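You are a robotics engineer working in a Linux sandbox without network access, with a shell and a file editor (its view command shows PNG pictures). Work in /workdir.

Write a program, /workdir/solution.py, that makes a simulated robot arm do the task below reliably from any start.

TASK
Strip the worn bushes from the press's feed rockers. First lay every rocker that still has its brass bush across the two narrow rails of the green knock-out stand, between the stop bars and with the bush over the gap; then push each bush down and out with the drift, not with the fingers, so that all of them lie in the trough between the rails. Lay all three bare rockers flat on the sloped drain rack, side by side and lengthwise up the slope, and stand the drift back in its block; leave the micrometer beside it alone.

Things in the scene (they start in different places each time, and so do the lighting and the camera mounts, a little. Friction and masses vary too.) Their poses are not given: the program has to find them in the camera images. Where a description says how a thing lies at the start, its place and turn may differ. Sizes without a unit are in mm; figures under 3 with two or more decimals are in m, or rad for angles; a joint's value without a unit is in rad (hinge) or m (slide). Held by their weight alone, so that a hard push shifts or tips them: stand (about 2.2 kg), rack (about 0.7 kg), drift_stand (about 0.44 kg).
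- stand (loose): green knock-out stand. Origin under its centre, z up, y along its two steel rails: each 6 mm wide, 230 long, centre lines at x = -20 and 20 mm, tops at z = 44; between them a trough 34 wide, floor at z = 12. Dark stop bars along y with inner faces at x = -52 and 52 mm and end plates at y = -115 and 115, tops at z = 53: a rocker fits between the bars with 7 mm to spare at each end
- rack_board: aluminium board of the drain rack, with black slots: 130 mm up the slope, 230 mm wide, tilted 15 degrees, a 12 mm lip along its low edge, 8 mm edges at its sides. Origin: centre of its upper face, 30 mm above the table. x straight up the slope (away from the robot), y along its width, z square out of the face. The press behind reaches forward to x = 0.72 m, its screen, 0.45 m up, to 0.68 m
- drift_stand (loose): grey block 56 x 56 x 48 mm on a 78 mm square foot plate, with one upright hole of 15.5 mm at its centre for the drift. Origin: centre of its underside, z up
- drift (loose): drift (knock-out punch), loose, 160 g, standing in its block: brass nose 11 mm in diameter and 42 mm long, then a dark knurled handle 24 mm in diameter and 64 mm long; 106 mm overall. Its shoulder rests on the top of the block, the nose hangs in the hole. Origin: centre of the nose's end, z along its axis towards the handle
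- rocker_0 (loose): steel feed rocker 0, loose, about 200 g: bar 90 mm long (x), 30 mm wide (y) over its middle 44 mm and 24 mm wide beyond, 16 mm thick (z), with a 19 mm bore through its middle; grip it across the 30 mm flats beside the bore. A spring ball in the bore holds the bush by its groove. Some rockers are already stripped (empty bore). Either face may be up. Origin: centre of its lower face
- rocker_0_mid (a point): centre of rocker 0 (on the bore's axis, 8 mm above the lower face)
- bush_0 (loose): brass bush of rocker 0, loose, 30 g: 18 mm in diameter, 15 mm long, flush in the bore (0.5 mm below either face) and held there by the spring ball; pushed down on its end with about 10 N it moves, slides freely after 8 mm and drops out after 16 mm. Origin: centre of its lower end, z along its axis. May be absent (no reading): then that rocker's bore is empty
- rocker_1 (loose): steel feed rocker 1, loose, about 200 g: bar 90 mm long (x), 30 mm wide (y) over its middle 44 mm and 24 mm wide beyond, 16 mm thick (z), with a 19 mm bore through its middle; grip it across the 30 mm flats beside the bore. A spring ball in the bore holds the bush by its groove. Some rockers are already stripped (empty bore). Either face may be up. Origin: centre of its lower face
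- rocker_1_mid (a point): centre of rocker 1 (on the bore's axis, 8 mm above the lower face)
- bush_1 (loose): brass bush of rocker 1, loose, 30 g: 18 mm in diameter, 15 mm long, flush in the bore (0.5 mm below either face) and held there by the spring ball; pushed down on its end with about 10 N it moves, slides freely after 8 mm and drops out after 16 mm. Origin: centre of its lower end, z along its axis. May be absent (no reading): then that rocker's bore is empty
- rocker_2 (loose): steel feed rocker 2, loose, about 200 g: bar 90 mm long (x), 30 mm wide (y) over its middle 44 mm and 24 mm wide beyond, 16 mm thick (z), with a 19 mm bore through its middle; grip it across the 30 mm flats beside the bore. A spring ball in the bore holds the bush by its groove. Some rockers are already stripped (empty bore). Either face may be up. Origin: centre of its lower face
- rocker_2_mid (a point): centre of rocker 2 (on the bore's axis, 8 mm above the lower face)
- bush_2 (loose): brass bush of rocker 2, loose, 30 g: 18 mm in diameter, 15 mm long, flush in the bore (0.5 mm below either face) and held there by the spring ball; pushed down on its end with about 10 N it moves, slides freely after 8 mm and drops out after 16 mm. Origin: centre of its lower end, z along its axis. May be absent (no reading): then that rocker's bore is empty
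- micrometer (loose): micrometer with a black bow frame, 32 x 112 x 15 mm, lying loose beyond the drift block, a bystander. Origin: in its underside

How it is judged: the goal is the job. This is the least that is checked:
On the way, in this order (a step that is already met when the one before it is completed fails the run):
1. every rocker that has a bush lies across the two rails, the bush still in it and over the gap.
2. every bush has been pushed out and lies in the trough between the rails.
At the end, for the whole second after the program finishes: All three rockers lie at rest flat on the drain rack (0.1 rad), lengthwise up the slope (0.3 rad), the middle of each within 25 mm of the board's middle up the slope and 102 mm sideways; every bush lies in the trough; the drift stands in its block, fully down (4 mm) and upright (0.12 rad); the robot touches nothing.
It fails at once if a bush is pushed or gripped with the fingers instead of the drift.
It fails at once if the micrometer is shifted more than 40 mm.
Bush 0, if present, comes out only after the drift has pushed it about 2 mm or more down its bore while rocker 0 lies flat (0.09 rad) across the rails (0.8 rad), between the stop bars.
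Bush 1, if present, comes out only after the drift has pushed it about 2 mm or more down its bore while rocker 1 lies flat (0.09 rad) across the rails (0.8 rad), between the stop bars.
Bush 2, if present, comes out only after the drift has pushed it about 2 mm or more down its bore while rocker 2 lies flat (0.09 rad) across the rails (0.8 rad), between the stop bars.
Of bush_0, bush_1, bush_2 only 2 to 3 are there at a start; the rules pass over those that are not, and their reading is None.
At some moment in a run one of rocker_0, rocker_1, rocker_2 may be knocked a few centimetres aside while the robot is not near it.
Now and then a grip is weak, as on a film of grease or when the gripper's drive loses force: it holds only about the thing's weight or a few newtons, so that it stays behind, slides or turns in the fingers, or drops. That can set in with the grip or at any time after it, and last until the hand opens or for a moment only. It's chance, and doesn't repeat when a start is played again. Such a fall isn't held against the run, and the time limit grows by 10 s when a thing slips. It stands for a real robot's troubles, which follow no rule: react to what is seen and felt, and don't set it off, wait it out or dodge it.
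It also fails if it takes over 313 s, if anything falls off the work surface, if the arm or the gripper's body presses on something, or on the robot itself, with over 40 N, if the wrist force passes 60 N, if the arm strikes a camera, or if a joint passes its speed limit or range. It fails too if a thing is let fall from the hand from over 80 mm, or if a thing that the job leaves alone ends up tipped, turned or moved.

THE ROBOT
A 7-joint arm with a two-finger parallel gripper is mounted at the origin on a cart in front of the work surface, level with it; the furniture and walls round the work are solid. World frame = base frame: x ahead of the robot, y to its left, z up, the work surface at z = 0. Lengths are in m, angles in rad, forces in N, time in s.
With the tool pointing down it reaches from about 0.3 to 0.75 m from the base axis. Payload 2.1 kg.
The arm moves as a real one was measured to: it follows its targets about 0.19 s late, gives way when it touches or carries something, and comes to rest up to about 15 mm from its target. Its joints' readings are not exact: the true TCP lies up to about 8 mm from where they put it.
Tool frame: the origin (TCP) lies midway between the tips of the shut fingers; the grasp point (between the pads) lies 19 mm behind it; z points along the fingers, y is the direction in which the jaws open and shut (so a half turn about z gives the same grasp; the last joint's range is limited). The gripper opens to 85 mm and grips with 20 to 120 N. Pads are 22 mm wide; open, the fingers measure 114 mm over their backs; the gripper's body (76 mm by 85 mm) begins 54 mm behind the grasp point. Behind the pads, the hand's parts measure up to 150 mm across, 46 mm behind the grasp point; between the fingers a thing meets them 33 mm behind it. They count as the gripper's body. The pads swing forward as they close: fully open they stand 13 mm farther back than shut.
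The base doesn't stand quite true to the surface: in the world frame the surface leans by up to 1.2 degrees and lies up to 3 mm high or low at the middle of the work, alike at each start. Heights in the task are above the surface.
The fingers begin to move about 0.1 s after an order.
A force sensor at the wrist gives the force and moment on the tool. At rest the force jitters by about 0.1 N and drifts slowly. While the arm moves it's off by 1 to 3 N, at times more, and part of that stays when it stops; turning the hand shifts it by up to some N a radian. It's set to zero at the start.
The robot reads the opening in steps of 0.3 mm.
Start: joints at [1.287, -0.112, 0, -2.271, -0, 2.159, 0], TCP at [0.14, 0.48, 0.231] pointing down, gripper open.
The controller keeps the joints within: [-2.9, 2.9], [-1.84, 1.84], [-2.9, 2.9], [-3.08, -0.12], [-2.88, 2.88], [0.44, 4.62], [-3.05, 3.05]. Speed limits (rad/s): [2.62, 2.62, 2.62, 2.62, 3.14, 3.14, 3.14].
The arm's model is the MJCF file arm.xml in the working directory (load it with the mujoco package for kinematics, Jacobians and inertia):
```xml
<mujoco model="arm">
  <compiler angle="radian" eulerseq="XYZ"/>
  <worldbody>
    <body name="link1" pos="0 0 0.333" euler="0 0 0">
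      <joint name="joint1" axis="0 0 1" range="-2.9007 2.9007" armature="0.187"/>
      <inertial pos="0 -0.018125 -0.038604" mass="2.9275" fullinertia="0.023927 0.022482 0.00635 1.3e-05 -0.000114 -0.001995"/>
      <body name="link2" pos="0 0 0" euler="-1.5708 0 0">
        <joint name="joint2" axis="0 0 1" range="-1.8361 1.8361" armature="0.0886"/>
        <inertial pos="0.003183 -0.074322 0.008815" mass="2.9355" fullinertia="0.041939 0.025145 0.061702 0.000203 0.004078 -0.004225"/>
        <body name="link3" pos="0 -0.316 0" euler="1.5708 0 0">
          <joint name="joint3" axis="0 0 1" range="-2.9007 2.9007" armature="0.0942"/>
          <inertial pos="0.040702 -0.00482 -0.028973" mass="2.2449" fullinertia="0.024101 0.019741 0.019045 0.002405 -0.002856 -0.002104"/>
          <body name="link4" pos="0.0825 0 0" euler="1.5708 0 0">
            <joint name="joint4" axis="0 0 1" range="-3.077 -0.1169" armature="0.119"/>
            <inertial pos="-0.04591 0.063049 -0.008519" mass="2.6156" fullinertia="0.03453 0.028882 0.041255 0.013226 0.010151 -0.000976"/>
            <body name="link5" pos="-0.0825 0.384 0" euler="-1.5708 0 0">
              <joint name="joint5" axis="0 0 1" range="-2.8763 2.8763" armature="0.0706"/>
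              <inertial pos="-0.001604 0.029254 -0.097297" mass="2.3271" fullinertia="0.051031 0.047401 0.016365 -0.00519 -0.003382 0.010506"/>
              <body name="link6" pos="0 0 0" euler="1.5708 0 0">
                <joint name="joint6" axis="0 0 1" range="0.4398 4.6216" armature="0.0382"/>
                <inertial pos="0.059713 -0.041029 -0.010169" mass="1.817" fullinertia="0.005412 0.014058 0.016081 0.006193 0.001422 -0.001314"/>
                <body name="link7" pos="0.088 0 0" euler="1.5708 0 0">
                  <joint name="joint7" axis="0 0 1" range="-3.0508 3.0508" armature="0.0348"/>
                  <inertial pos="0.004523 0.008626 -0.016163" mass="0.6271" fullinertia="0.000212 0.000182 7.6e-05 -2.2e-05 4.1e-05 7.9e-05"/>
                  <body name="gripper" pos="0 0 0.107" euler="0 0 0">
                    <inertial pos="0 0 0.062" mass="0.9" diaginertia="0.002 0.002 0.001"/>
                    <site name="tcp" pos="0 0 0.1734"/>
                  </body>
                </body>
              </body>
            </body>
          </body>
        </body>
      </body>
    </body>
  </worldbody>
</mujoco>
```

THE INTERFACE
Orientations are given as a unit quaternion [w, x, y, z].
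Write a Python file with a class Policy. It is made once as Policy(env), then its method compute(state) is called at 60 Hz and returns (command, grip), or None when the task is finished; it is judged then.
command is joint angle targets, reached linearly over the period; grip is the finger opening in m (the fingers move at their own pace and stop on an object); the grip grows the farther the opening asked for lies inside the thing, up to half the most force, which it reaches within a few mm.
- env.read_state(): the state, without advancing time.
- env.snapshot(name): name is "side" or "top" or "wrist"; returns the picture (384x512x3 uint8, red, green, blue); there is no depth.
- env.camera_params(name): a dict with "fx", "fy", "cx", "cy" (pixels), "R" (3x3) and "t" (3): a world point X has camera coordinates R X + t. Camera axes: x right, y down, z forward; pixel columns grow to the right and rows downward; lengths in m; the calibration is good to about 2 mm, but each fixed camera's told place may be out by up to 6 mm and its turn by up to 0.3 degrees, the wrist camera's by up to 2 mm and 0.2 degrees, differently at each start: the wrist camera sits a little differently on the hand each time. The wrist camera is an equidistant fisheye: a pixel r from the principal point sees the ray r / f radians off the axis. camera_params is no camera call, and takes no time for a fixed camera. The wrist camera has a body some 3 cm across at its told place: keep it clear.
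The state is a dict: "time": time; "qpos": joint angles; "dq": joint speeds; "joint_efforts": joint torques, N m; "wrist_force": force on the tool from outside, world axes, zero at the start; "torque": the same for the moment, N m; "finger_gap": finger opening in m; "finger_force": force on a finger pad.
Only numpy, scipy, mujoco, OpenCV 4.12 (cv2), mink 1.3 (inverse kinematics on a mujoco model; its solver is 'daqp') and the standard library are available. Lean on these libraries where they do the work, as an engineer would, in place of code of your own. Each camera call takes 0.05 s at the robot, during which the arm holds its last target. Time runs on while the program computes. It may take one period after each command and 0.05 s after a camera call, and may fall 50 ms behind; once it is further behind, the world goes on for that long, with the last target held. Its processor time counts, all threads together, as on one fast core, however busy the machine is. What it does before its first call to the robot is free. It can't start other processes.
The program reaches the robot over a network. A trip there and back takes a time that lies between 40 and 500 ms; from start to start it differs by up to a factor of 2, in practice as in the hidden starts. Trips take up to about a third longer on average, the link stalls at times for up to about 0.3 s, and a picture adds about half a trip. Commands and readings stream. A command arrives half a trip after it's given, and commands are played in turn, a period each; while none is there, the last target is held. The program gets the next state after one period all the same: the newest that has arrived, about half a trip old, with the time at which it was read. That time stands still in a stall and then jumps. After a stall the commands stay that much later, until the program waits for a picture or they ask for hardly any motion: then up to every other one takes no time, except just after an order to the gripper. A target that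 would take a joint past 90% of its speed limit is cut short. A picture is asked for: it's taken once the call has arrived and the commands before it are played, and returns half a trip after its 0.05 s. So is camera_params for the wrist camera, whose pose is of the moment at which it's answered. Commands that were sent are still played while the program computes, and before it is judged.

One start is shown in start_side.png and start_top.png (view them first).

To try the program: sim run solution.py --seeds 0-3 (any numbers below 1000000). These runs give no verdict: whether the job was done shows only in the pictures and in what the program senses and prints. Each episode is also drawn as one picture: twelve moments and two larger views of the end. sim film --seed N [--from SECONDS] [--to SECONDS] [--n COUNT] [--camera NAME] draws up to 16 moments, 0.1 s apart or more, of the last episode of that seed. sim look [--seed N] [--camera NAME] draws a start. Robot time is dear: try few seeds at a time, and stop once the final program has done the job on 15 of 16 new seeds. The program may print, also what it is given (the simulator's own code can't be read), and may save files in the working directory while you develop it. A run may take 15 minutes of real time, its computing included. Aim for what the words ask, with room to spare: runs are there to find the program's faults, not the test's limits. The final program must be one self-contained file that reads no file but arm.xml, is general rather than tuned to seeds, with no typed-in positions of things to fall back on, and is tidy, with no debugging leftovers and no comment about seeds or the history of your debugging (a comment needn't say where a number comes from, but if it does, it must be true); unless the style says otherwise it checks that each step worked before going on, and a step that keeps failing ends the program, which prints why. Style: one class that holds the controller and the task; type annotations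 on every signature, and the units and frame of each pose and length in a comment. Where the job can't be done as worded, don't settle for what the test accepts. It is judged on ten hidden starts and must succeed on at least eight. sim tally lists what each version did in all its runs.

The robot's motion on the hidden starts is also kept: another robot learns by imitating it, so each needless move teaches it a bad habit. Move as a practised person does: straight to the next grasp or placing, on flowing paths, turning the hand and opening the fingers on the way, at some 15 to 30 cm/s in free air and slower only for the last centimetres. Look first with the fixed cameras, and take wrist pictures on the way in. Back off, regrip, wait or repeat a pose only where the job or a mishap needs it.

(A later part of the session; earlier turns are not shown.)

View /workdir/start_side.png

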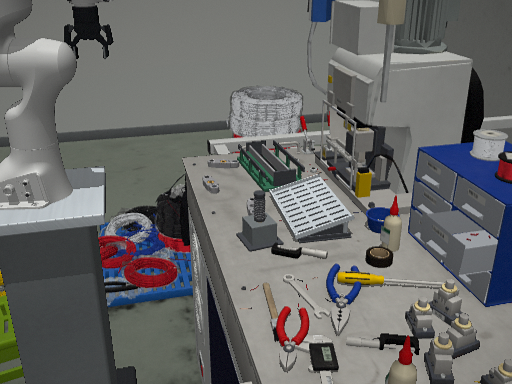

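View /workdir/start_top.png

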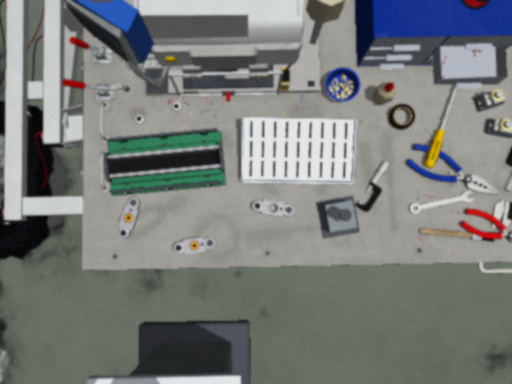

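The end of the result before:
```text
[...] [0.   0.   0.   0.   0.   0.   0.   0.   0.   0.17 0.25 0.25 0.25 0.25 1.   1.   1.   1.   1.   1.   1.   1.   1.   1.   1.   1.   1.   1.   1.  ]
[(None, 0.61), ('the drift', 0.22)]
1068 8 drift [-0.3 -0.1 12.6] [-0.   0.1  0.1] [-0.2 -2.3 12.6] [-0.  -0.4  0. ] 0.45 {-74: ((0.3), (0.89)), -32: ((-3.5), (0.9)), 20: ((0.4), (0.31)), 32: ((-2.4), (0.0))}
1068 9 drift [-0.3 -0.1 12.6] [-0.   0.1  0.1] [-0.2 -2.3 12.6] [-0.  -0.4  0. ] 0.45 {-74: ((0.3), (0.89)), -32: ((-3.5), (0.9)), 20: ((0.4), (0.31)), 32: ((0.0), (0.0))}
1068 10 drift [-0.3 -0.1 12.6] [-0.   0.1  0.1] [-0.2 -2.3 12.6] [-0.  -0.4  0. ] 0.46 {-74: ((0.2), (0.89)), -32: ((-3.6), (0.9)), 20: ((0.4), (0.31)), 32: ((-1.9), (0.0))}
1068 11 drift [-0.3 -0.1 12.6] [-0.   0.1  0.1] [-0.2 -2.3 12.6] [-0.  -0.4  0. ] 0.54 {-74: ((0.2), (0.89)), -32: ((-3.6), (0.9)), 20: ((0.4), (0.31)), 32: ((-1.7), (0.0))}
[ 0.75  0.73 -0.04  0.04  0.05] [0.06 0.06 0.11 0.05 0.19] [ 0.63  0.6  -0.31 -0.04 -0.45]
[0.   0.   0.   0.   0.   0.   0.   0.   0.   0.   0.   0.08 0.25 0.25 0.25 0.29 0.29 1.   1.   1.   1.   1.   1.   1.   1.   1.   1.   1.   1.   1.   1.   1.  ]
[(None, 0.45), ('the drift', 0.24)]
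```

```bash
cd /workdir; export OMP_NUM_THREADS=1; cat > dev/dr.py <<'E'
import sys,pickle; sys.path.insert(0,'dev')
from run import *
np.set_printoptions(suppress=True,precision=1,linewidth=200)
ims=[]
for tag,i in (('2178',6),('2178',9),('1199',8),('1419',11)):
    D=pickle.load(open(f'data/run{tag}.pkl','rb')); P=Base(None); P.lens=D['lens']; P.mount=D['mount']
    j=min(k for k,p in enumerate(D['P']) if p['held']=='the drift'); g=D['P'][j]['in_hand']; p=D['P'][i]
    P.state=p['st']; v=P.develop(p['im'],'wrist')
    T,m=P.fit([v],P.drift_shape,v.hand@g,(0.001, 0.002, 0.004, 0.005, 0.02, 1e-4),(7,5,3,2))
    ed=P.drift_shape(P.eye(v,T)); k=5
    im=cv2.resize(p['im'],None,fx=k,fy=k,interpolation=cv2.INTER_CUBIC)
    us=P.project(v,P.apply(T,ed[:,:3])); rows=P.measure(v,P.drift_shape,T,5)
    for u,r,q in zip(us,ed,rows): cv2.circle(im,(int((u[0]+.5)*k),int((u[1]+.5)*k)),2,(255,0,0) if q[8] else (0,255,255),-1)
    c=us.mean(0); ims.append(im[int((c[1]-100)*k):int((c[1]-100)*k)+1000,int((c[0]-40)*k):int((c[0]-40)*k)+400])
    if i==6: print(P.eye(v,T)*1e3); print(np.c_[ed[:,:3]*1e3,rows[:,6:]])
cv2.imwrite('m.png',np.hstack(ims)[...,::-1])
E
python dev/dr.py
```

View /workdir/m.png

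```text
[-76.7  17.7 128.4]
[[ -1.2  -5.4 -69.6   1.    0.9   1.    1. ]
 [ -1.2  -5.4 -64.9   1.1   0.9   1.    1. ]
 [  1.2   5.4 -64.9  -0.3   0.9   1.    1. ]
 [  1.2   5.4 -69.6   0.9   0.9   1.    1. ]
 [ -2.7 -11.7  16.8  -1.8   0.    0.    0.6]
 [ -2.7 -11.7  10.4  -2.8   0.    0.    0.6]
 [ -2.7 -11.7   4.1  -3.5   0.    0.    0.6]
 [ -2.7 -11.7  -2.3  -3.9   0.    0.    0.6]
 [ -2.7 -11.7  -8.7  -3.8   0.    0.    0.6]
 [ -2.7 -11.7 -15.1  -3.1   0.    0.    0.6]
 [ -2.7 -11.7 -21.4   0.1   0.    0.    0.6]
 [ -2.7 -11.7 -27.8   0.5   0.5   0.6   0.6]
 [  2.7  11.7 -27.8   0.1   0.    0.    0.6]
 [  2.7  11.7 -21.4  -0.    0.    0.    0.6]
 [  2.7  11.7 -15.1  -0.1   0.    0.    0.6]
 [  2.7  11.7  -8.7  -0.    0.    0.    0.6]
 [  2.7  11.7  -2.3  -0.3   0.    0.    0.6]
 [  2.7  11.7   4.1  -0.    0.    0.    0.6]
 [  2.7  11.7  10.4  -0.4   0.    0.    0.6]
 [  2.7  11.7  16.8  -5.    0.    0.    0.6]
 [ -2.7 -11.7  28.2   4.2   0.    0.    1. ]
 [ -2.7 -11.7  22.8  -5.   -0.    0.    1. ]
 [  2.7  11.7  22.8  -5.   -0.    0.    1. ]
 [  2.7  11.7  28.2  -5.   -0.    0.    1. ]
 [-11.7   2.7  20.    0.1   0.4   0.5   0.5]
 [-12.   -1.   20.    0.5   0.4   0.5   0.5]
 [-11.   -4.7  20.   -0.1   0.    0.    0.5]
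 [ -9.1  -7.9  20.   -0.7   0.    0.    0.5]
 [ -4.7  11.   20.   -1.6   0.    0.    0.5]
 [ -7.9   9.1  20.   -0.3   0.4   0.5   0.5]
 [-10.3   6.2  20.   -0.    0.4   0.5   0.5]
 [ -5.4   1.2 -74.   -0.1   0.9   1.    1. ]
 [ -5.5  -0.5 -74.    0.    0.9   1.    1. ]
 [ -5.1  -2.1 -74.    0.1   0.9   1.    1. ]
 [ -4.2  -3.6 -74.   -0.1   0.9   1.    1. ]
 [ -2.8  -4.7 -74.    0.1   0.9   1.    1. ]
 [ -0.5   5.5 -74.    0.5   0.9   1.    1. ]
 [ -2.1   5.1 -74.    0.    0.9   1.    1. ]
 [ -3.6   4.2 -74.   -0.    0.9   1.    1. ]
 [ -4.7   2.8 -74.    0.1   0.9   1.    1. ]
 [  0.4 -11.7  32.    4.5   0.    0.    1. ]
 [  3.4 -11.2  32.    5.1   0.    0.    1. ]
 [  6.2  -9.9  32.    0.4   0.    0.    1. ]
 [  8.6  -8.   32.   -0.8   0.    0.    1. ]
 [ 10.3  -5.5  32.    0.5   0.    0.    1. ]
 [ 11.4  -2.6  32.   -0.1   0.    0.    1. ]
 [ 11.7   0.4  32.    0.4   0.    0.    1. ]
 [ 11.2   3.4  32.   -0.7   0.    0.    1. ]
 [  9.9   6.2  32.   -0.4   0.    0.    1. ]
 [  8.    8.6  32.   -5.   -0.    0.    1. ]
 [  5.5  10.3  32.   -5.   -0.    1.    1. ]
 [-11.7   2.7 -32.   -4.    0.9   1.    1. ]
 [-12.    0.6 -32.   -3.7   0.9   1.    1. ]
 [-11.    4.7 -32.   -3.9   0.9   1.    1. ]]
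```

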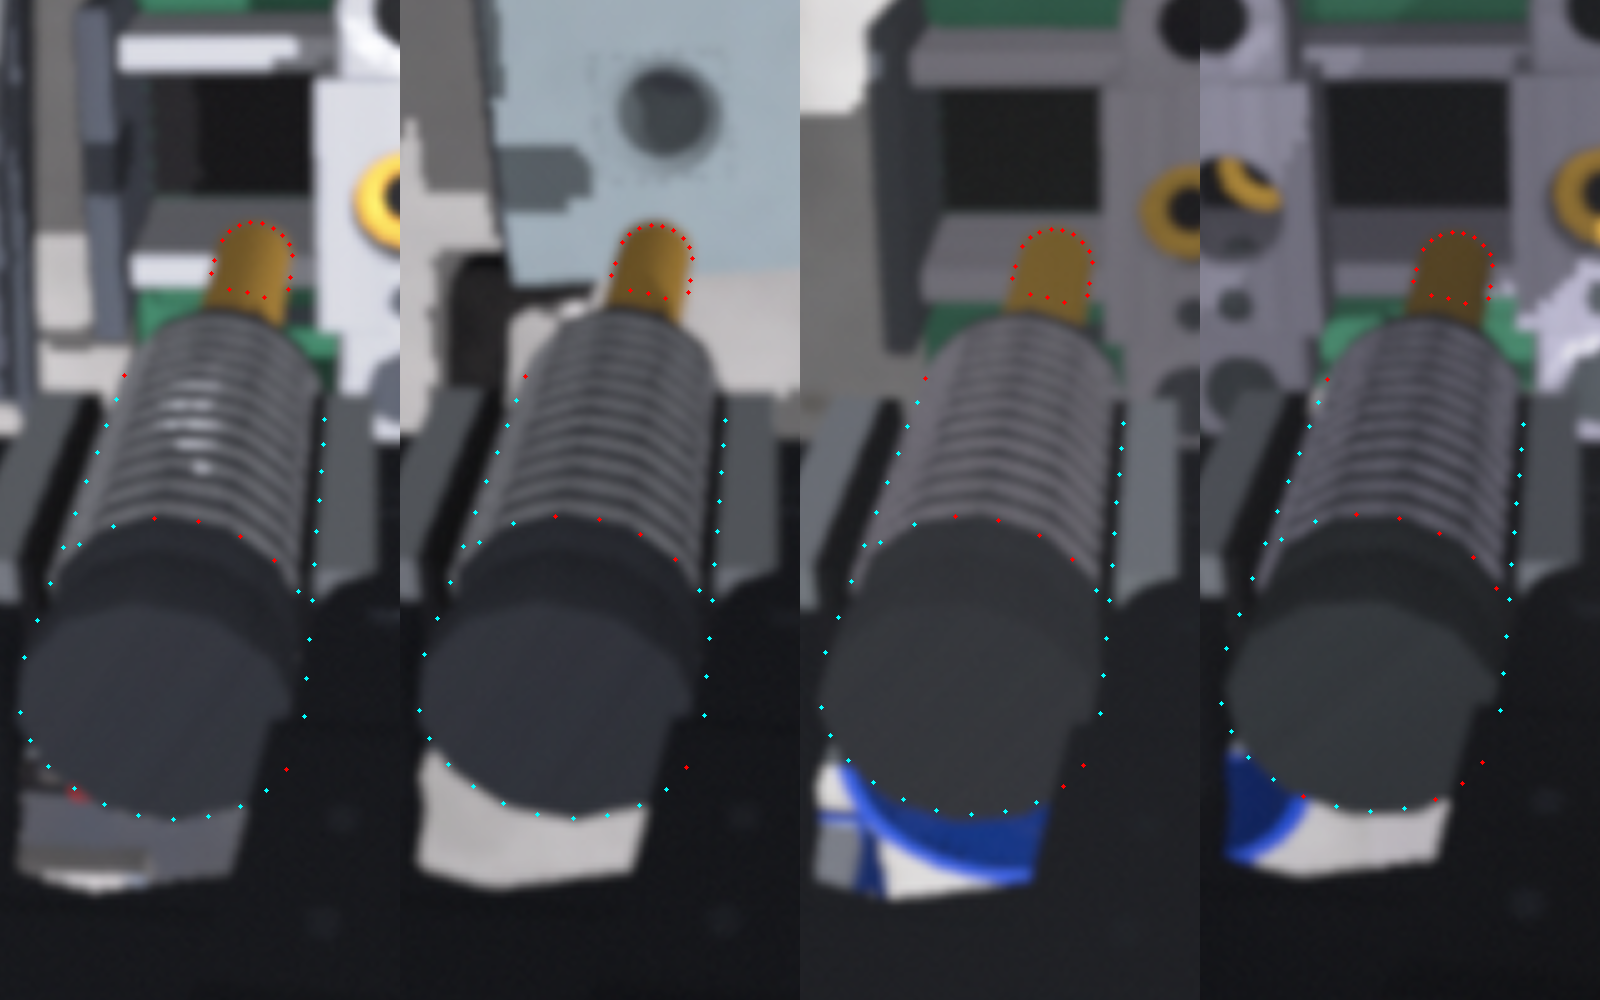

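```bash
cd /workdir; export OMP_NUM_THREADS=1; python - <<'E'
s=open('solution.py').read()
a=s.index("        # The drift as seen by a camera on its +x side"); b=s.index("        slot = np.vstack([line((-16.6")
s=s[:a]+'''        # The drift as seen by a camera on its +x side: from either end, the head's or the nose's.
        nose, head = ring((0, 0, -74), 5.5, 20, BRASS), ring((0, 0, 32), -11.7, 24, GREY)
        lower, upper = ring((0, 0, -26), -12, 36, BRASS), ring((0, 0, 20), -12, 20, GREY, 0.5)  # of the knurl
        flank = np.vstack([line((0, 5.5, -72), (0, 5.5, -34), 8, BRASS), line((0, 12, 20), (0, 12, -25), 7, GREY, 0.6),
                           line((0, 12, 31), (0, 12, 20), 2, GREY)])
        sides = np.vstack([flank, self.mirrored(flank), upper[upper[:, 0] > 6 * MM]])
        ends = np.vstack([nose[nose[:, 0] > MM], head[head[:, 0] < -MM]])
        self.drift_from_head = np.vstack([sides, ends, lower[lower[:, 0] > 11.3 * MM]])
        self.drift_from_nose = np.vstack([sides, self.turned(ends, np.diag([-1, 1, 1]))])

'''+s[b:]
s=s.replace("np.vstack([left_half, left_half * (1, -1, 1, -1, 1, -1, 1, 1)])","np.vstack([left_half, self.mirrored(left_half)])")
s=s.replace('''    @staticmethod
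    def on_right(''','''    @staticmethod
    def mirrored(edges: Array) -> Array:
        """Edge points mirrored from +y to -y."""
        return edges * (1, -1, 1, -1, 1, -1, 1, 1)

    @staticmethod
    def on_right(''')
s=s.replace('''        behind = (edges[:, 2] < SHOULDER - MM) & (eye[2] > SHOULDER)
        return edges[~behind | (np.linalg.norm(self.seen_at(edges[:, :3], eye, SHOULDER), axis=1) > 0.013)]''','''        behind = (edges[:, 2] < SHOULDER) & (eye[2] > SHOULDER)
        return edges[~behind | (np.linalg.norm(self.seen_at(edges[:, :3], eye, -0.026), axis=1) > 0.013)]''')
s=s.replace("[np.eye(4)])[0][1] < 0.25","[np.eye(4)])[0][1] < 0.35")
s=s.replace('''            pose, match = self.fit_thing([view], thing, rough, (0.005, 0.003, 0.005, 0.02, 0.05, 0.02))
''','''            slipped = self.fit_thing([view], thing, rough, (0.005, 0.003, 0.005, 0.02, 0.05, 0.02))
            if slipped[1] > match + 0.1:
                pose, match = slipped
''')
open('solution.py','w').write(s)
E
sed -i 's/(-74,-32,20,32)/(-74,-26,20,32)/' dev/replay.py; python dev/mk.py; python dev/replay.py 2178 1419 1199 1068 | grep drift | grep -v None
```

```text
2178 6 drift [-0.9  0.  14.1] [-0.   0.1  0. ] [-0.8 -0.3 14.6] [-0.  -0.4  0. ] 0.73 {-74: ((0.1), (0.91)), -26: ((0.1), (0.92)), 20: ((0.4), (0.25)), 32: ((-1.0), (0.0))}
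2178 7 drift [-0.9  0.  14.1] [-0.   0.1  0. ] [-0.9 -0.3 14.7] [-0.  -0.4  0. ] 0.76 {-74: ((0.2), (0.91)), -26: ((0.1), (0.92)), 20: ((0.4), (0.25)), 32: ((-0.7), (0.0))}
2178 8 drift [-0.9  0.  14.1] [-0.   0.1  0. ] [-0.8 -0.5 14.6] [-0.  -0.9  0. ] 0.54 {-74: ((0.4), (0.92)), -26: ((0.6), (0.92)), 20: ((-0.4), (0.25)), 32: ((-0.4), (0.03))}
2178 9 drift [-0.9  0.  14.1] [-0.   0.1  0. ] [-0.7 -0.4 14.7] [-0.  -0.9  0. ] 0.54 {-74: ((0.4), (0.92)), -26: ((0.7), (0.92)), 20: ((-0.4), (0.25)), 32: ((-0.4), (0.04))}
2178 10 drift [-0.9  0.  14.1] [-0.   0.1  0. ] [-0.7 -0.5 14.6] [-0.  -0.9  0. ] 0.59 {-74: ((0.4), (0.92)), -26: ((0.7), (0.92)), 20: ((-0.4), (0.25)), 32: ((0.4), (0.03))}
1419 10 drift [-1.2 -0.9 13.1] [-0.1  0.1  0. ] [-1.3 -1.5 11.3] [-0.1 -0.6 -0. ] 0.59 {-74: ((0.2), (0.89)), -26: ((0.2), (0.9)), 20: ((-0.5), (0.3)), 32: ((-2.5), (0.08))}
1419 11 drift [-1.2 -0.9 13.1] [-0.1  0.1  0. ] [-1.4 -1.3 11.8] [-0.1 -0.5 -0. ] 0.63 {-74: ((0.3), (0.89)), -26: ((0.3), (0.9)), 20: ((-0.3), (0.25)), 32: ((-0.6), (0.08))}
1419 12 drift [-1.2 -0.9 13.1] [-0.1  0.1  0. ] [-1.4 -1.4 11.7] [-0.1 -0.5 -0. ] 0.64 {-74: ((0.4), (0.89)), -26: ((0.3), (0.9)), 20: ((-0.3), (0.25)), 32: ((-0.2), (0.06))}
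1419 13 drift [-1.2 -0.9 13.1] [-0.1  0.1  0. ] [-1.3 -1.1 11.9] [-0.1 -0.6 -0. ] 0.53 {-74: ((0.5), (0.89)), -26: ((0.4), (0.89)), 20: ((0.4), (0.25)), 32: ((-0.1), (0.08))}
1199 8 drift [-1.1 -0.5 13.7] [-0.1  0.1  0. ] [-1.2 -0.9 12.2] [-0.1 -0.4  0. ] 0.71 {-74: ((0.3), (0.9)), -26: ((0.3), (0.91)), 20: ((0.3), (0.25)), 32: ((-0.8), (0.0))}
1199 9 drift [-1.1 -0.5 13.7] [-0.1  0.1  0. ] [-1.3 -0.9 12.4] [-0.1 -0.4  0. ] 0.74 {-74: ((0.3), (0.9)), -26: ((0.4), (0.91)), 20: ((0.4), (0.25)), 32: ((-0.8), (0.03))}
1199 10 drift [-1.1 -0.5 13.7] [-0.1  0.1  0. ] [-1.3 -0.9 12.4] [-0.1 -0.4  0. ] 0.73 {-74: ((0.2), (0.9)), -26: ((0.3), (0.91)), 20: ((0.4), (0.25)), 32: ((-1.3), (0.0))}
1199 11 drift [-1.1 -0.5 13.7] [-0.1  0.1  0. ] [-1.2 -1.2 12.1] [-0.1 -0.3  0. ] 0.74 {-74: ((0.2), (0.9)), -26: ((0.3), (0.91)), 20: ((0.3), (0.25)), 32: ((-1.0), (0.0))}
1068 8 drift [-0.3 -0.1 12.6] [-0.   0.1  0.1] [-0.3 -2.3 12.5] [-0.  -0.4  0. ] 0.57 {-74: ((0.3), (0.89)), -26: ((0.3), (0.9)), 20: ((0.2), (0.31)), 32: ((-2.3), (0.0))}
1068 9 drift [-0.3 -0.1 12.6] [-0.   0.1  0.1] [-0.3 -2.3 12.5] [-0.  -0.5  0. ] 0.57 {-74: ((0.3), (0.89)), -26: ((0.3), (0.9)), 20: ((0.3), (0.31)), 32: ((0.1), (0.0))}
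1068 10 drift [-0.3 -0.1 12.6] [-0.   0.1  0.1] [-0.3 -2.3 12.5] [-0.  -0.5  0. ] 0.59 {-74: ((0.3), (0.89)), -26: ((0.3), (0.9)), 20: ((0.2), (0.31)), 32: ((-0.8), (0.0))}
1068 11 drift [-0.3 -0.1 12.6] [-0.   0.1  0.1] [-0.3 -2.1 12.7] [-0.  -0.4  0. ] 0.62 {-74: ((0.3), (0.89)), -26: ((0.2), (0.9)), 20: ((0.2), (0.31)), 32: ((-1.7), (0.0))}
```

```bash
cd /workdir; export OMP_NUM_THREADS=1; cat > dev/toptest.py <<'E'
import sys,pickle,glob,time; sys.path.insert(0,'dev')
from run import *
d0=pickle.load(open(sorted(glob.glob('data/start*'))[0],'rb'))
class Env:
    def snapshot(s,c): return s.im
    def read_state(s): return d0['st']
e=Env(); ims=[]
for f in sorted(glob.glob('looks/top*.png'),key=lambda f:int(f[9:-4])):
    P=Policy(e); P.state=d0['st']; P.planned.append(np.zeros(7)); P.path.append(np.zeros(6)); P.lens={'top':d0['top_p']}
    os_=P.search; S=[]
    def srch(*a):
        r=os_(*a); S.append([x for x in r]); return r
    P.search=srch
    e.im=cv2.imread(f)[...,::-1].copy(); t=time.time(); r=P.survey(); v=P.P[-1]['view']
    print(f,r,round(time.time()-t,2),[[round(x[1],2) for x in r] for r in S[:2]],[round(r[0][1],2) for r in S[3:7]],[round(x[1],2) for x in S[7] if min([np.linalg.norm(x[0][:2,3]-k.pose[:2,3]) for k in P.rockers if k.pose is not x[0]])>.04][:5],[round(P.slot_contrast(v,P.rack.pose@P.pose((0,c*.0245,0))),2) for c in (-1,0,1)],[round(P.brass_in_bore(v,k.pose),2) for k in P.rockers])
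    im=e.im.copy()
    for T,ed in [(P.stand.pose,P.stand_edges),(P.rack.pose,P.rack_edges),(P.block.pose,P.plate_edges)]+[(k.pose,P.rocker_face) for k in P.rockers]:
        for u in P.project(v,P.apply(T,ed[:,:3])).round().astype(int): im[u[1],u[0]]=(255,0,0)
    ims.append(im[80:280,60:420])
while len(ims)%4: ims.append(ims[0]*0)
cv2.imwrite('m.png',np.vstack([np.hstack(ims[i:i+4]) for i in range(0,len(ims),4)])[...,::-1])
E
python dev/toptest.py
```

View /workdir/m.png

```text
looks/top0.png None 0.91 [[0.74], [0.76]] [0.74, 0.34, 0.28, 0.28] [0.71, 0.7, 0.64, 0.47, 0.45] [0.31, 0.34, 0.27] [1.0, 1.0, 1.0]
looks/top1.png None 0.86 [[0.76], [0.72]] [0.69, 0.36, 0.28, 0.27] [0.69, 0.65, 0.63, 0.47, 0.44] [0.26, 0.33, 0.28] [1.0, 1.0, 1.0]
looks/top2.png None 0.75 [[0.76], [0.64]] [0.54, 0.39, 0.27, 0.34] [0.68, 0.63, 0.6, 0.45, 0.43] [0.21, 0.25, 0.24] [1.0, 0.0, 1.0]
looks/top3.png None 0.69 [[0.7], [0.58]] [0.68, 0.27, 0.29, 0.26] [0.71, 0.65, 0.64, 0.46, 0.46] [0.22, 0.27, 0.24] [1.0, 1.0, 1.0]
looks/top4.png None 0.79 [[0.74], [0.72]] [0.73, 0.27, 0.32, 0.28] [0.7, 0.69, 0.65, 0.52, 0.47] [0.26, 0.34, 0.28] [1.0, 1.0, 1.0]
looks/top5.png None 0.73 [[0.67], [0.54]] [0.71, 0.41, 0.27, 0.32] [0.73, 0.71, 0.65, 0.51, 0.45] [0.22, 0.23, 0.19] [0.0, 1.0, 1.0]
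looks/top6.png None 0.7 [[0.71], [0.62]] [0.67, 0.37, 0.28, 0.33] [0.7, 0.7, 0.62, 0.46, 0.44] [0.24, 0.28, 0.22] [1.0, 1.0, 1.0]
looks/top7.png None 0.69 [[0.77], [0.73]] [0.74, 0.28, 0.65, 0.34] [0.69, 0.69, 0.63, 0.54, 0.44] [0.26, 0.33, 0.27] [1.0, 1.0, 1.0]
looks/top8.png None 0.71 [[0.79], [0.61]] [0.68, 0.29, 0.36, 0.28] [0.71, 0.69, 0.65, 0.5, 0.48] [0.24, 0.29, 0.26] [1.0, 1.0, 1.0]
looks/top9.png None 0.83 [[0.7], [0.54]] [0.57, 0.38, 0.27, 0.43] [0.71, 0.7, 0.67, 0.49, 0.47] [0.2, 0.24, 0.2] [1.0, 1.0, 0.0]
looks/top10.png None 0.98 [[0.68], [0.5]] [0.67, 0.27, 0.37, 0.3] [0.68, 0.65, 0.64, 0.46, 0.44] [0.2, 0.22, 0.18] [1.0, 1.0, 0.0]
looks/top11.png None 0.89 [[0.76], [0.75]] [0.51, 0.36, 0.29, 0.32] [0.76, 0.72, 0.71, 0.49, 0.48] [0.26, 0.32, 0.26] [1.0, 0.0, 1.0]
looks/top12.png None 0.86 [[0.72], [0.52]] [0.71, 0.38, 0.3, 0.33] [0.7, 0.66, 0.66, 0.47, 0.46] [0.21, 0.24, 0.18] [0.0, 1.0, 1.0]
looks/top13.png None 0.83 [[0.77], [0.68]] [0.71, 0.33, 0.28, 0.25] [0.72, 0.68, 0.64, 0.43, 0.39] [0.26, 0.33, 0.25] [0.0, 1.0, 1.0]
looks/top14.png None 0.79 [[0.68], [0.72]] [0.68, 0.29, 0.31, 0.3] [0.7, 0.68, 0.62, 0.46, 0.46] [0.26, 0.33, 0.25] [1.0, 0.0, 1.0]
looks/top15.png None 0.75 [[0.72], [0.71]] [0.62, 0.62, 0.35, 0.41] [0.72, 0.72, 0.68, 0.49, 0.48] [0.27, 0.33, 0.31] [1.0, 1.0, 1.0]
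looks/top16.png None 0.55 [[0.65], [0.59]] [0.66, 0.38, 0.38, 0.29] [0.66, 0.62, 0.6, 0.48, 0.46] [0.24, 0.27, 0.21] [1.0, 1.0, 1.0]
looks/top17.png None 0.53 [[0.74], [0.71]] [0.65, 0.26, 0.4, 0.24] [0.7, 0.64, 0.63, 0.43, 0.42] [0.28, 0.33, 0.25] [1.0, 1.0, 0.0]
looks/top18.png None 0.53 [[0.69], [0.55]] [0.68, 0.33, 0.3, 0.31] [0.71, 0.65, 0.64, 0.5, 0.47] [0.22, 0.26, 0.2] [1.0, 1.0, 0.0]
looks/top19.png None 0.58 [[0.63], [0.56]] [0.69, 0.37, 0.28, 0.33] [0.71, 0.65, 0.64, 0.48, 0.44] [0.22, 0.26, 0.21] [1.0, 1.0, 1.0]
looks/top20.png None 0.58 [[0.7], [0.66]] [0.62, 0.23, 0.4, 0.31] [0.7, 0.68, 0.65, 0.51, 0.49] [0.24, 0.24, 0.18] [1.0, 1.0, 0.0]
looks/top21.png None 0.58 [[0.64], [0.58]] [0.62, 0.4, 0.21, 0.26] [0.67, 0.6, 0.58, 0.49, 0.48] [0.22, 0.24, 0.18] [1.0, 0.0, 1.0]
looks/top22.png None 0.72 [[0.71], [0.51]] [0.69, 0.36, 0.29, 0.26] [0.71, 0.71, 0.66, 0.54, 0.49] [0.18, 0.22, 0.2] [1.0, 1.0, 0.0]
looks/top23.png None 0.57 [[0.75], [0.6]] [0.62, 0.29, 0.33, 0.37] [0.72, 0.68, 0.67, 0.5, 0.46] [0.2, 0.22, 0.17] [1.0, 1.0, 1.0]
looks/top24.png None 0.58 [[0.73], [0.73]] [0.74, 0.41, 0.35, 0.29] [0.7, 0.69, 0.68, 0.49, 0.49] [0.26, 0.33, 0.27] [1.0, 1.0, 0.0]
looks/top25.png None 0.58 [[0.71], [0.57]] [0.66, 0.28, 0.31, 0.34] [0.71, 0.63, 0.61, 0.48, 0.42] [0.23, 0.24, 0.2] [0.0, 1.0, 1.0]
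looks/top26.png None 0.57 [[0.76], [0.62]] [0.62, 0.36, 0.33, 0.33] [0.72, 0.7, 0.63, 0.5, 0.48] [0.24, 0.3, 0.24] [1.0, 0.0, 1.0]
looks/top27.png None 0.63 [[0.72], [0.52]] [0.73, 0.44, 0.27, 0.29] [0.64, 0.63, 0.63, 0.45, 0.44] [0.17, 0.2, 0.19] [0.0, 1.0, 1.0]
looks/top28.png None 0.71 [[0.76], [0.75]] [0.66, 0.44, 0.31, 0.27] [0.7, 0.67, 0.66, 0.48, 0.46] [0.26, 0.34, 0.26] [1.0, 1.0, 1.0]
looks/top29.png None 0.59 [[0.68], [0.68]] [0.7, 0.35, 0.28, 0.29] [0.73, 0.73, 0.62, 0.47, 0.46] [0.25, 0.32, 0.24] [1.0, 1.0, 1.0]
looks/top30.png None 0.57 [[0.68], [0.56]] [0.65, 0.28, 0.39, 0.28] [0.71, 0.7, 0.61, 0.46, 0.45] [0.21, 0.23, 0.19] [1.0, 1.0, 0.0]
looks/top31.png None 0.55 [[0.71], [0.58]] [0.7, 0.44, 0.34, 0.28] [0.72, 0.71, 0.66, 0.53, 0.5] [0.2, 0.24, 0.22] [0.0, 1.0, 1.0]
```

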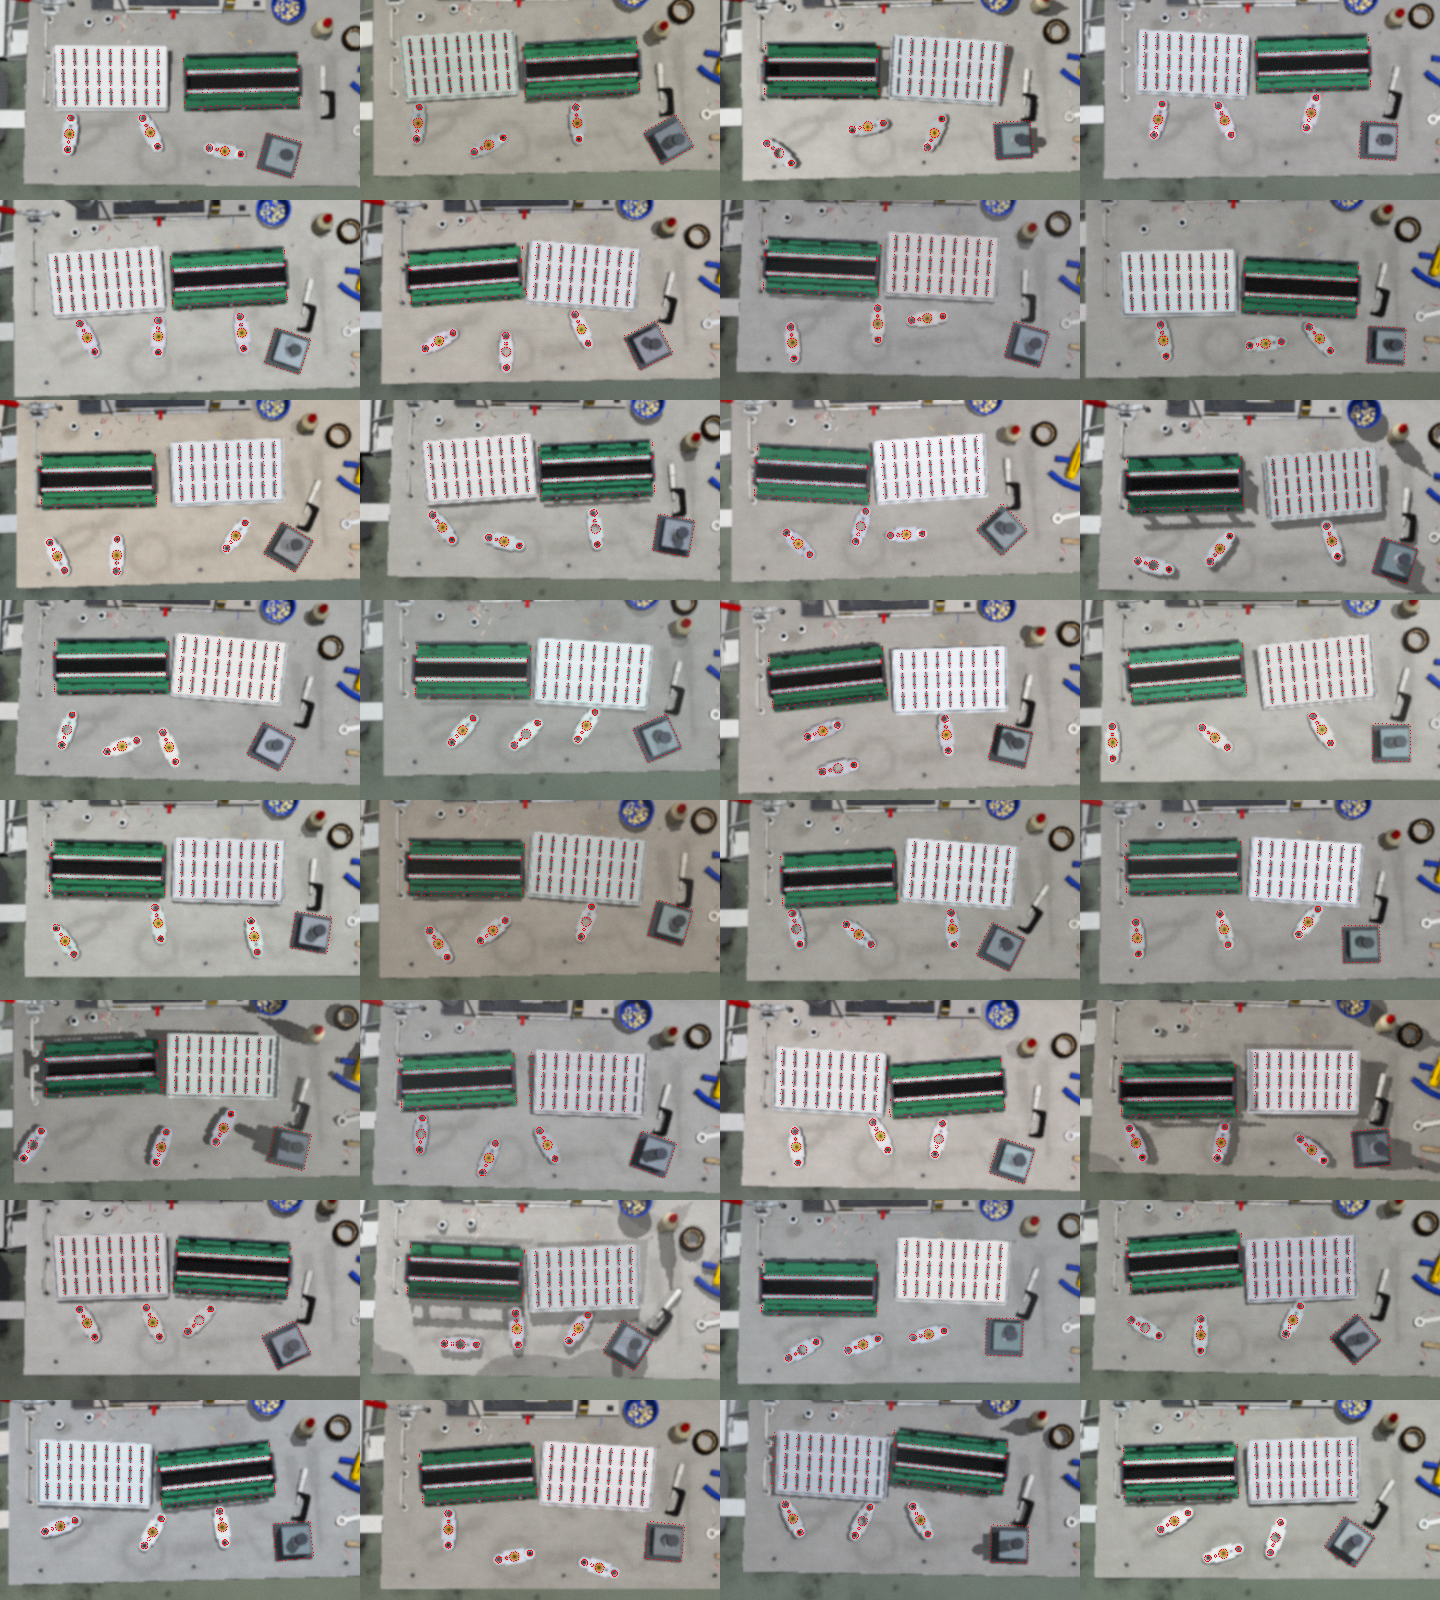

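```bash
cd /workdir; export OMP_NUM_THREADS=1; cat > dev/racktest.py <<'E'
import sys,pickle,glob,time; sys.path.insert(0,'dev')
from run import *
d0=pickle.load(open(sorted(glob.glob('data/start*'))[0],'rb'))
class Env:
    def snapshot(s,c): return s.im
    def read_state(s): return d0['st']
e=Env(); ims=[]
for n in map(int,sys.argv[1].split(',')):
    P=Policy(e); P.state=d0['st']; P.planned.append(np.zeros(7)); P.path.append(np.zeros(6)); P.lens={'top':d0['top_p']}
    e.im=cv2.imread(f'looks/top{n}.png')[...,::-1].copy(); P.survey(); v=P.P[-1]['view']; k=5
    im=cv2.resize(e.im,None,fx=k,fy=k,interpolation=cv2.INTER_CUBIC)
    for u in P.project(v,P.apply(P.rack.pose,P.rack_edges[:,:3])): cv2.circle(im,(int((u[0]+.5)*k),int((u[1]+.5)*k)),1,(255,0,0),-1)
    c=P.project(v,P.rack.pose[:3,3]).astype(int)*k; ims.append(im[c[1]-230:c[1]+230,c[0]-390:c[0]+390])
cv2.imwrite('m.png',np.vstack([np.hstack(ims[i:i+2]) for i in range(0,len(ims),2)])[...,::-1])
E
python dev/racktest.py 2,20,21,30,5,27
```

View /workdir/m.png

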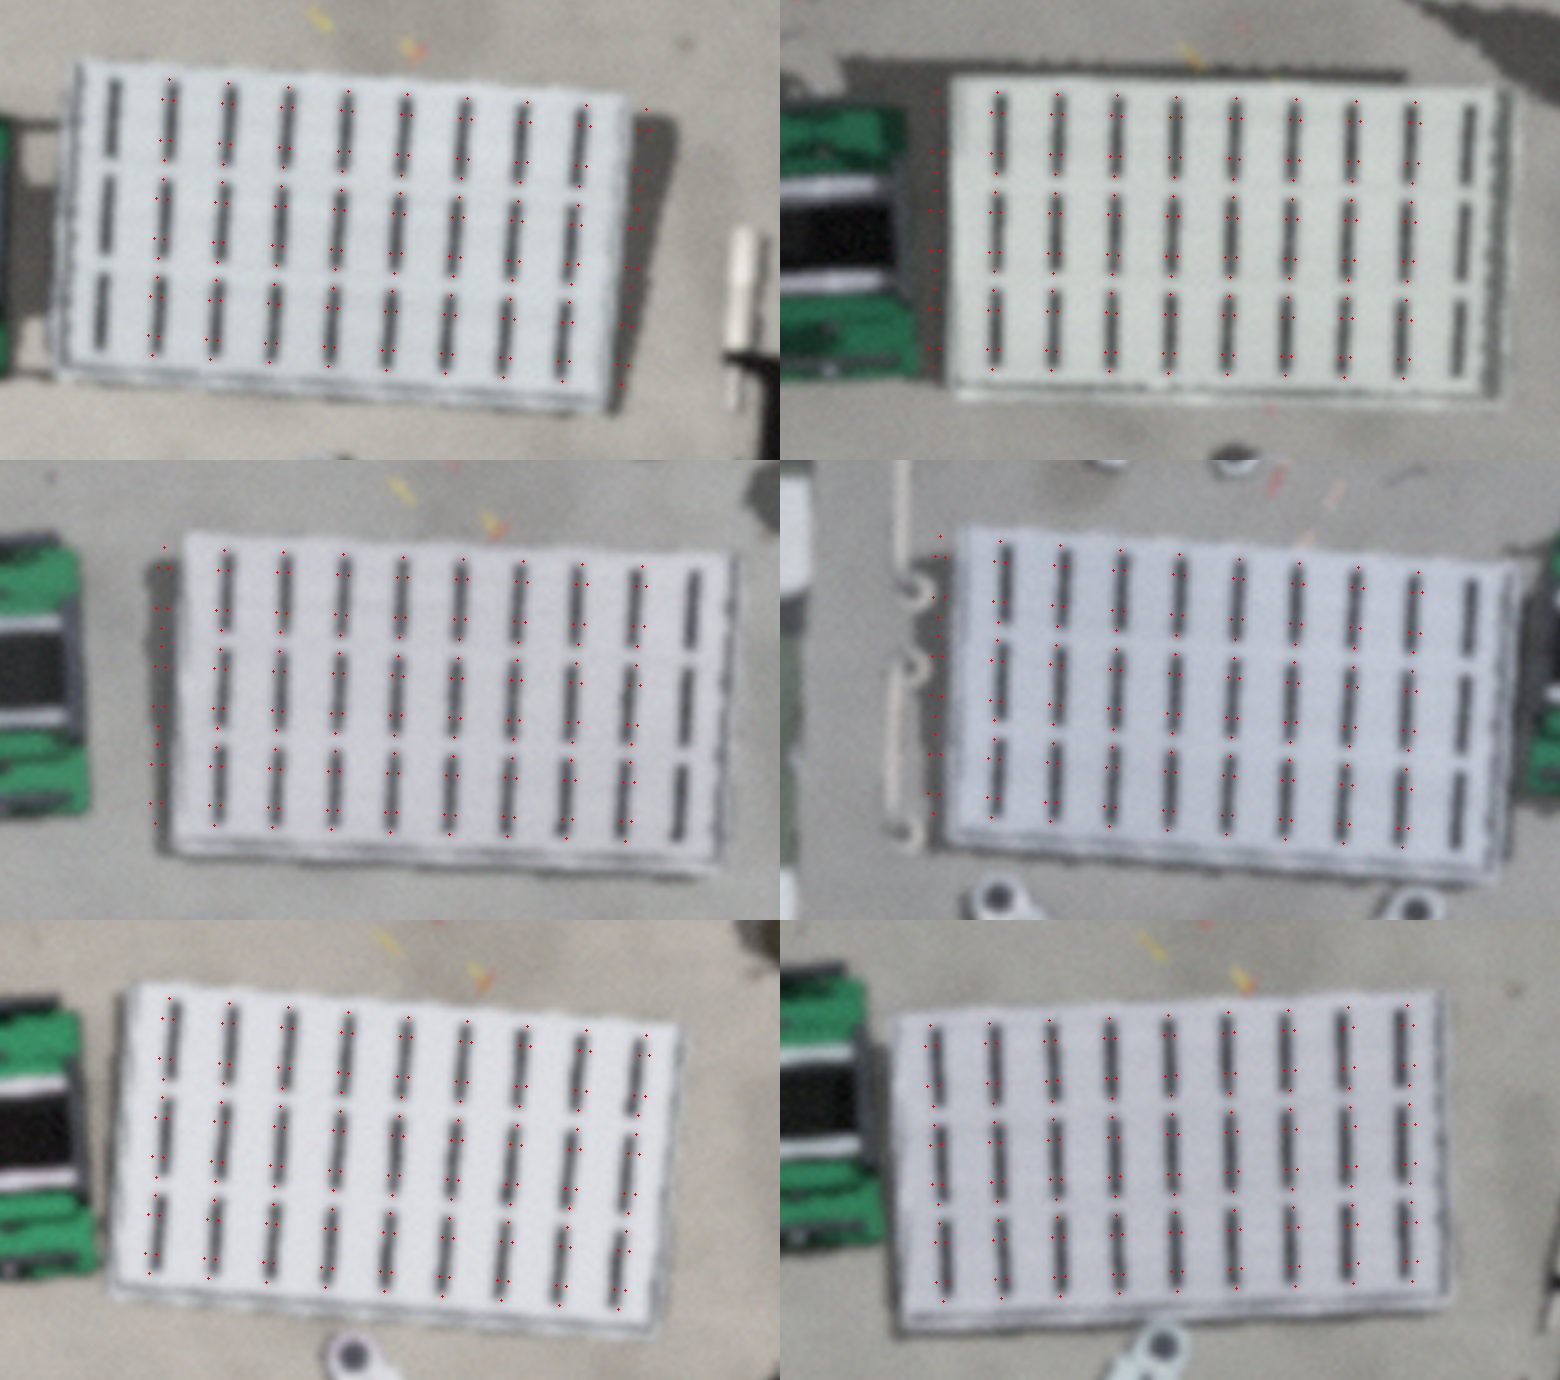

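```bash
cd /workdir; export OMP_NUM_THREADS=1; python - <<'E'
s=open('solution.py').read()
a=s.index("    def slot_contrast("); b=s.index("    def survey(")
s=s[:a]+'''    def slot_contrast(self, view: View, rack: Array) -> float:
        """How well all the columns of a rack at this pose show dark slots with bright bridges between them."""
        x, y, across = np.meshgrid(np.arange(-2, 3) * 0.0205, np.arange(-4, 5) * RACK_PITCH, np.arange(-2, 3) * MM)
        points = self.apply(rack, np.stack([x, y + across, 0 * x], axis=-1).reshape(-1, 5, 3))
        grey = np.log(self.sample(view.cues, self.project(view, points))[..., GREY].min(axis=1) + 25).reshape(9, 5)
        return float(np.clip(grey[:, 1::2].mean(axis=1) - grey[:, ::2].mean(axis=1), 0, 0.3).mean())

'''+s[b:]
s=s.replace("rack, _ = self.fit([view], self.rack_shape, rough, in_plane, (2, 2))","rack, _ = self.fit([view], self.rack_shape, rough, in_plane, (2, 2))")
open('solution.py','w').write(s)
E
python dev/mk.py; sed -i 's/c\*.0245,0))),2)/c*.0245,0))),3)/' dev/toptest.py; python dev/toptest.py | awk '{print $1,$(NF-5),$(NF-4),$(NF-3)}'
```

```text
looks/top0.png [0.27, 0.3, 0.267]
looks/top1.png [0.267, 0.3, 0.27]
looks/top2.png [0.267, 0.3, 0.276]
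looks/top3.png [0.273, 0.3, 0.267]
looks/top4.png [0.267, 0.3, 0.268]
looks/top5.png [0.268, 0.3, 0.267]
looks/top6.png [0.269, 0.3, 0.267]
looks/top7.png [0.267, 0.3, 0.269]
looks/top8.png [0.267, 0.3, 0.269]
looks/top9.png [0.267, 0.3, 0.267]
looks/top10.png [0.268, 0.3, 0.27]
looks/top11.png [0.267, 0.3, 0.268]
looks/top12.png [0.267, 0.3, 0.267]
looks/top13.png [0.268, 0.3, 0.267]
looks/top14.png [0.27, 0.3, 0.267]
looks/top15.png [0.267, 0.3, 0.267]
looks/top16.png [0.269, 0.3, 0.267]
looks/top17.png [0.267, 0.3, 0.27]
looks/top18.png [0.267, 0.3, 0.279]
looks/top19.png [0.268, 0.3, 0.267]
looks/top20.png [0.267, 0.3, 0.267]
looks/top21.png [0.267, 0.3, 0.267]
looks/top22.png [0.267, 0.3, 0.27]
looks/top23.png [0.268, 0.3, 0.267]
looks/top24.png [0.271, 0.3, 0.267]
looks/top25.png [0.268, 0.3, 0.267]
looks/top26.png [0.267, 0.3, 0.267]
looks/top27.png [0.267, 0.3, 0.274]
looks/top28.png [0.272, 0.3, 0.267]
looks/top29.png [0.267, 0.3, 0.277]
looks/top30.png [0.267, 0.3, 0.267]
looks/top31.png [0.267, 0.3, 0.267]
```

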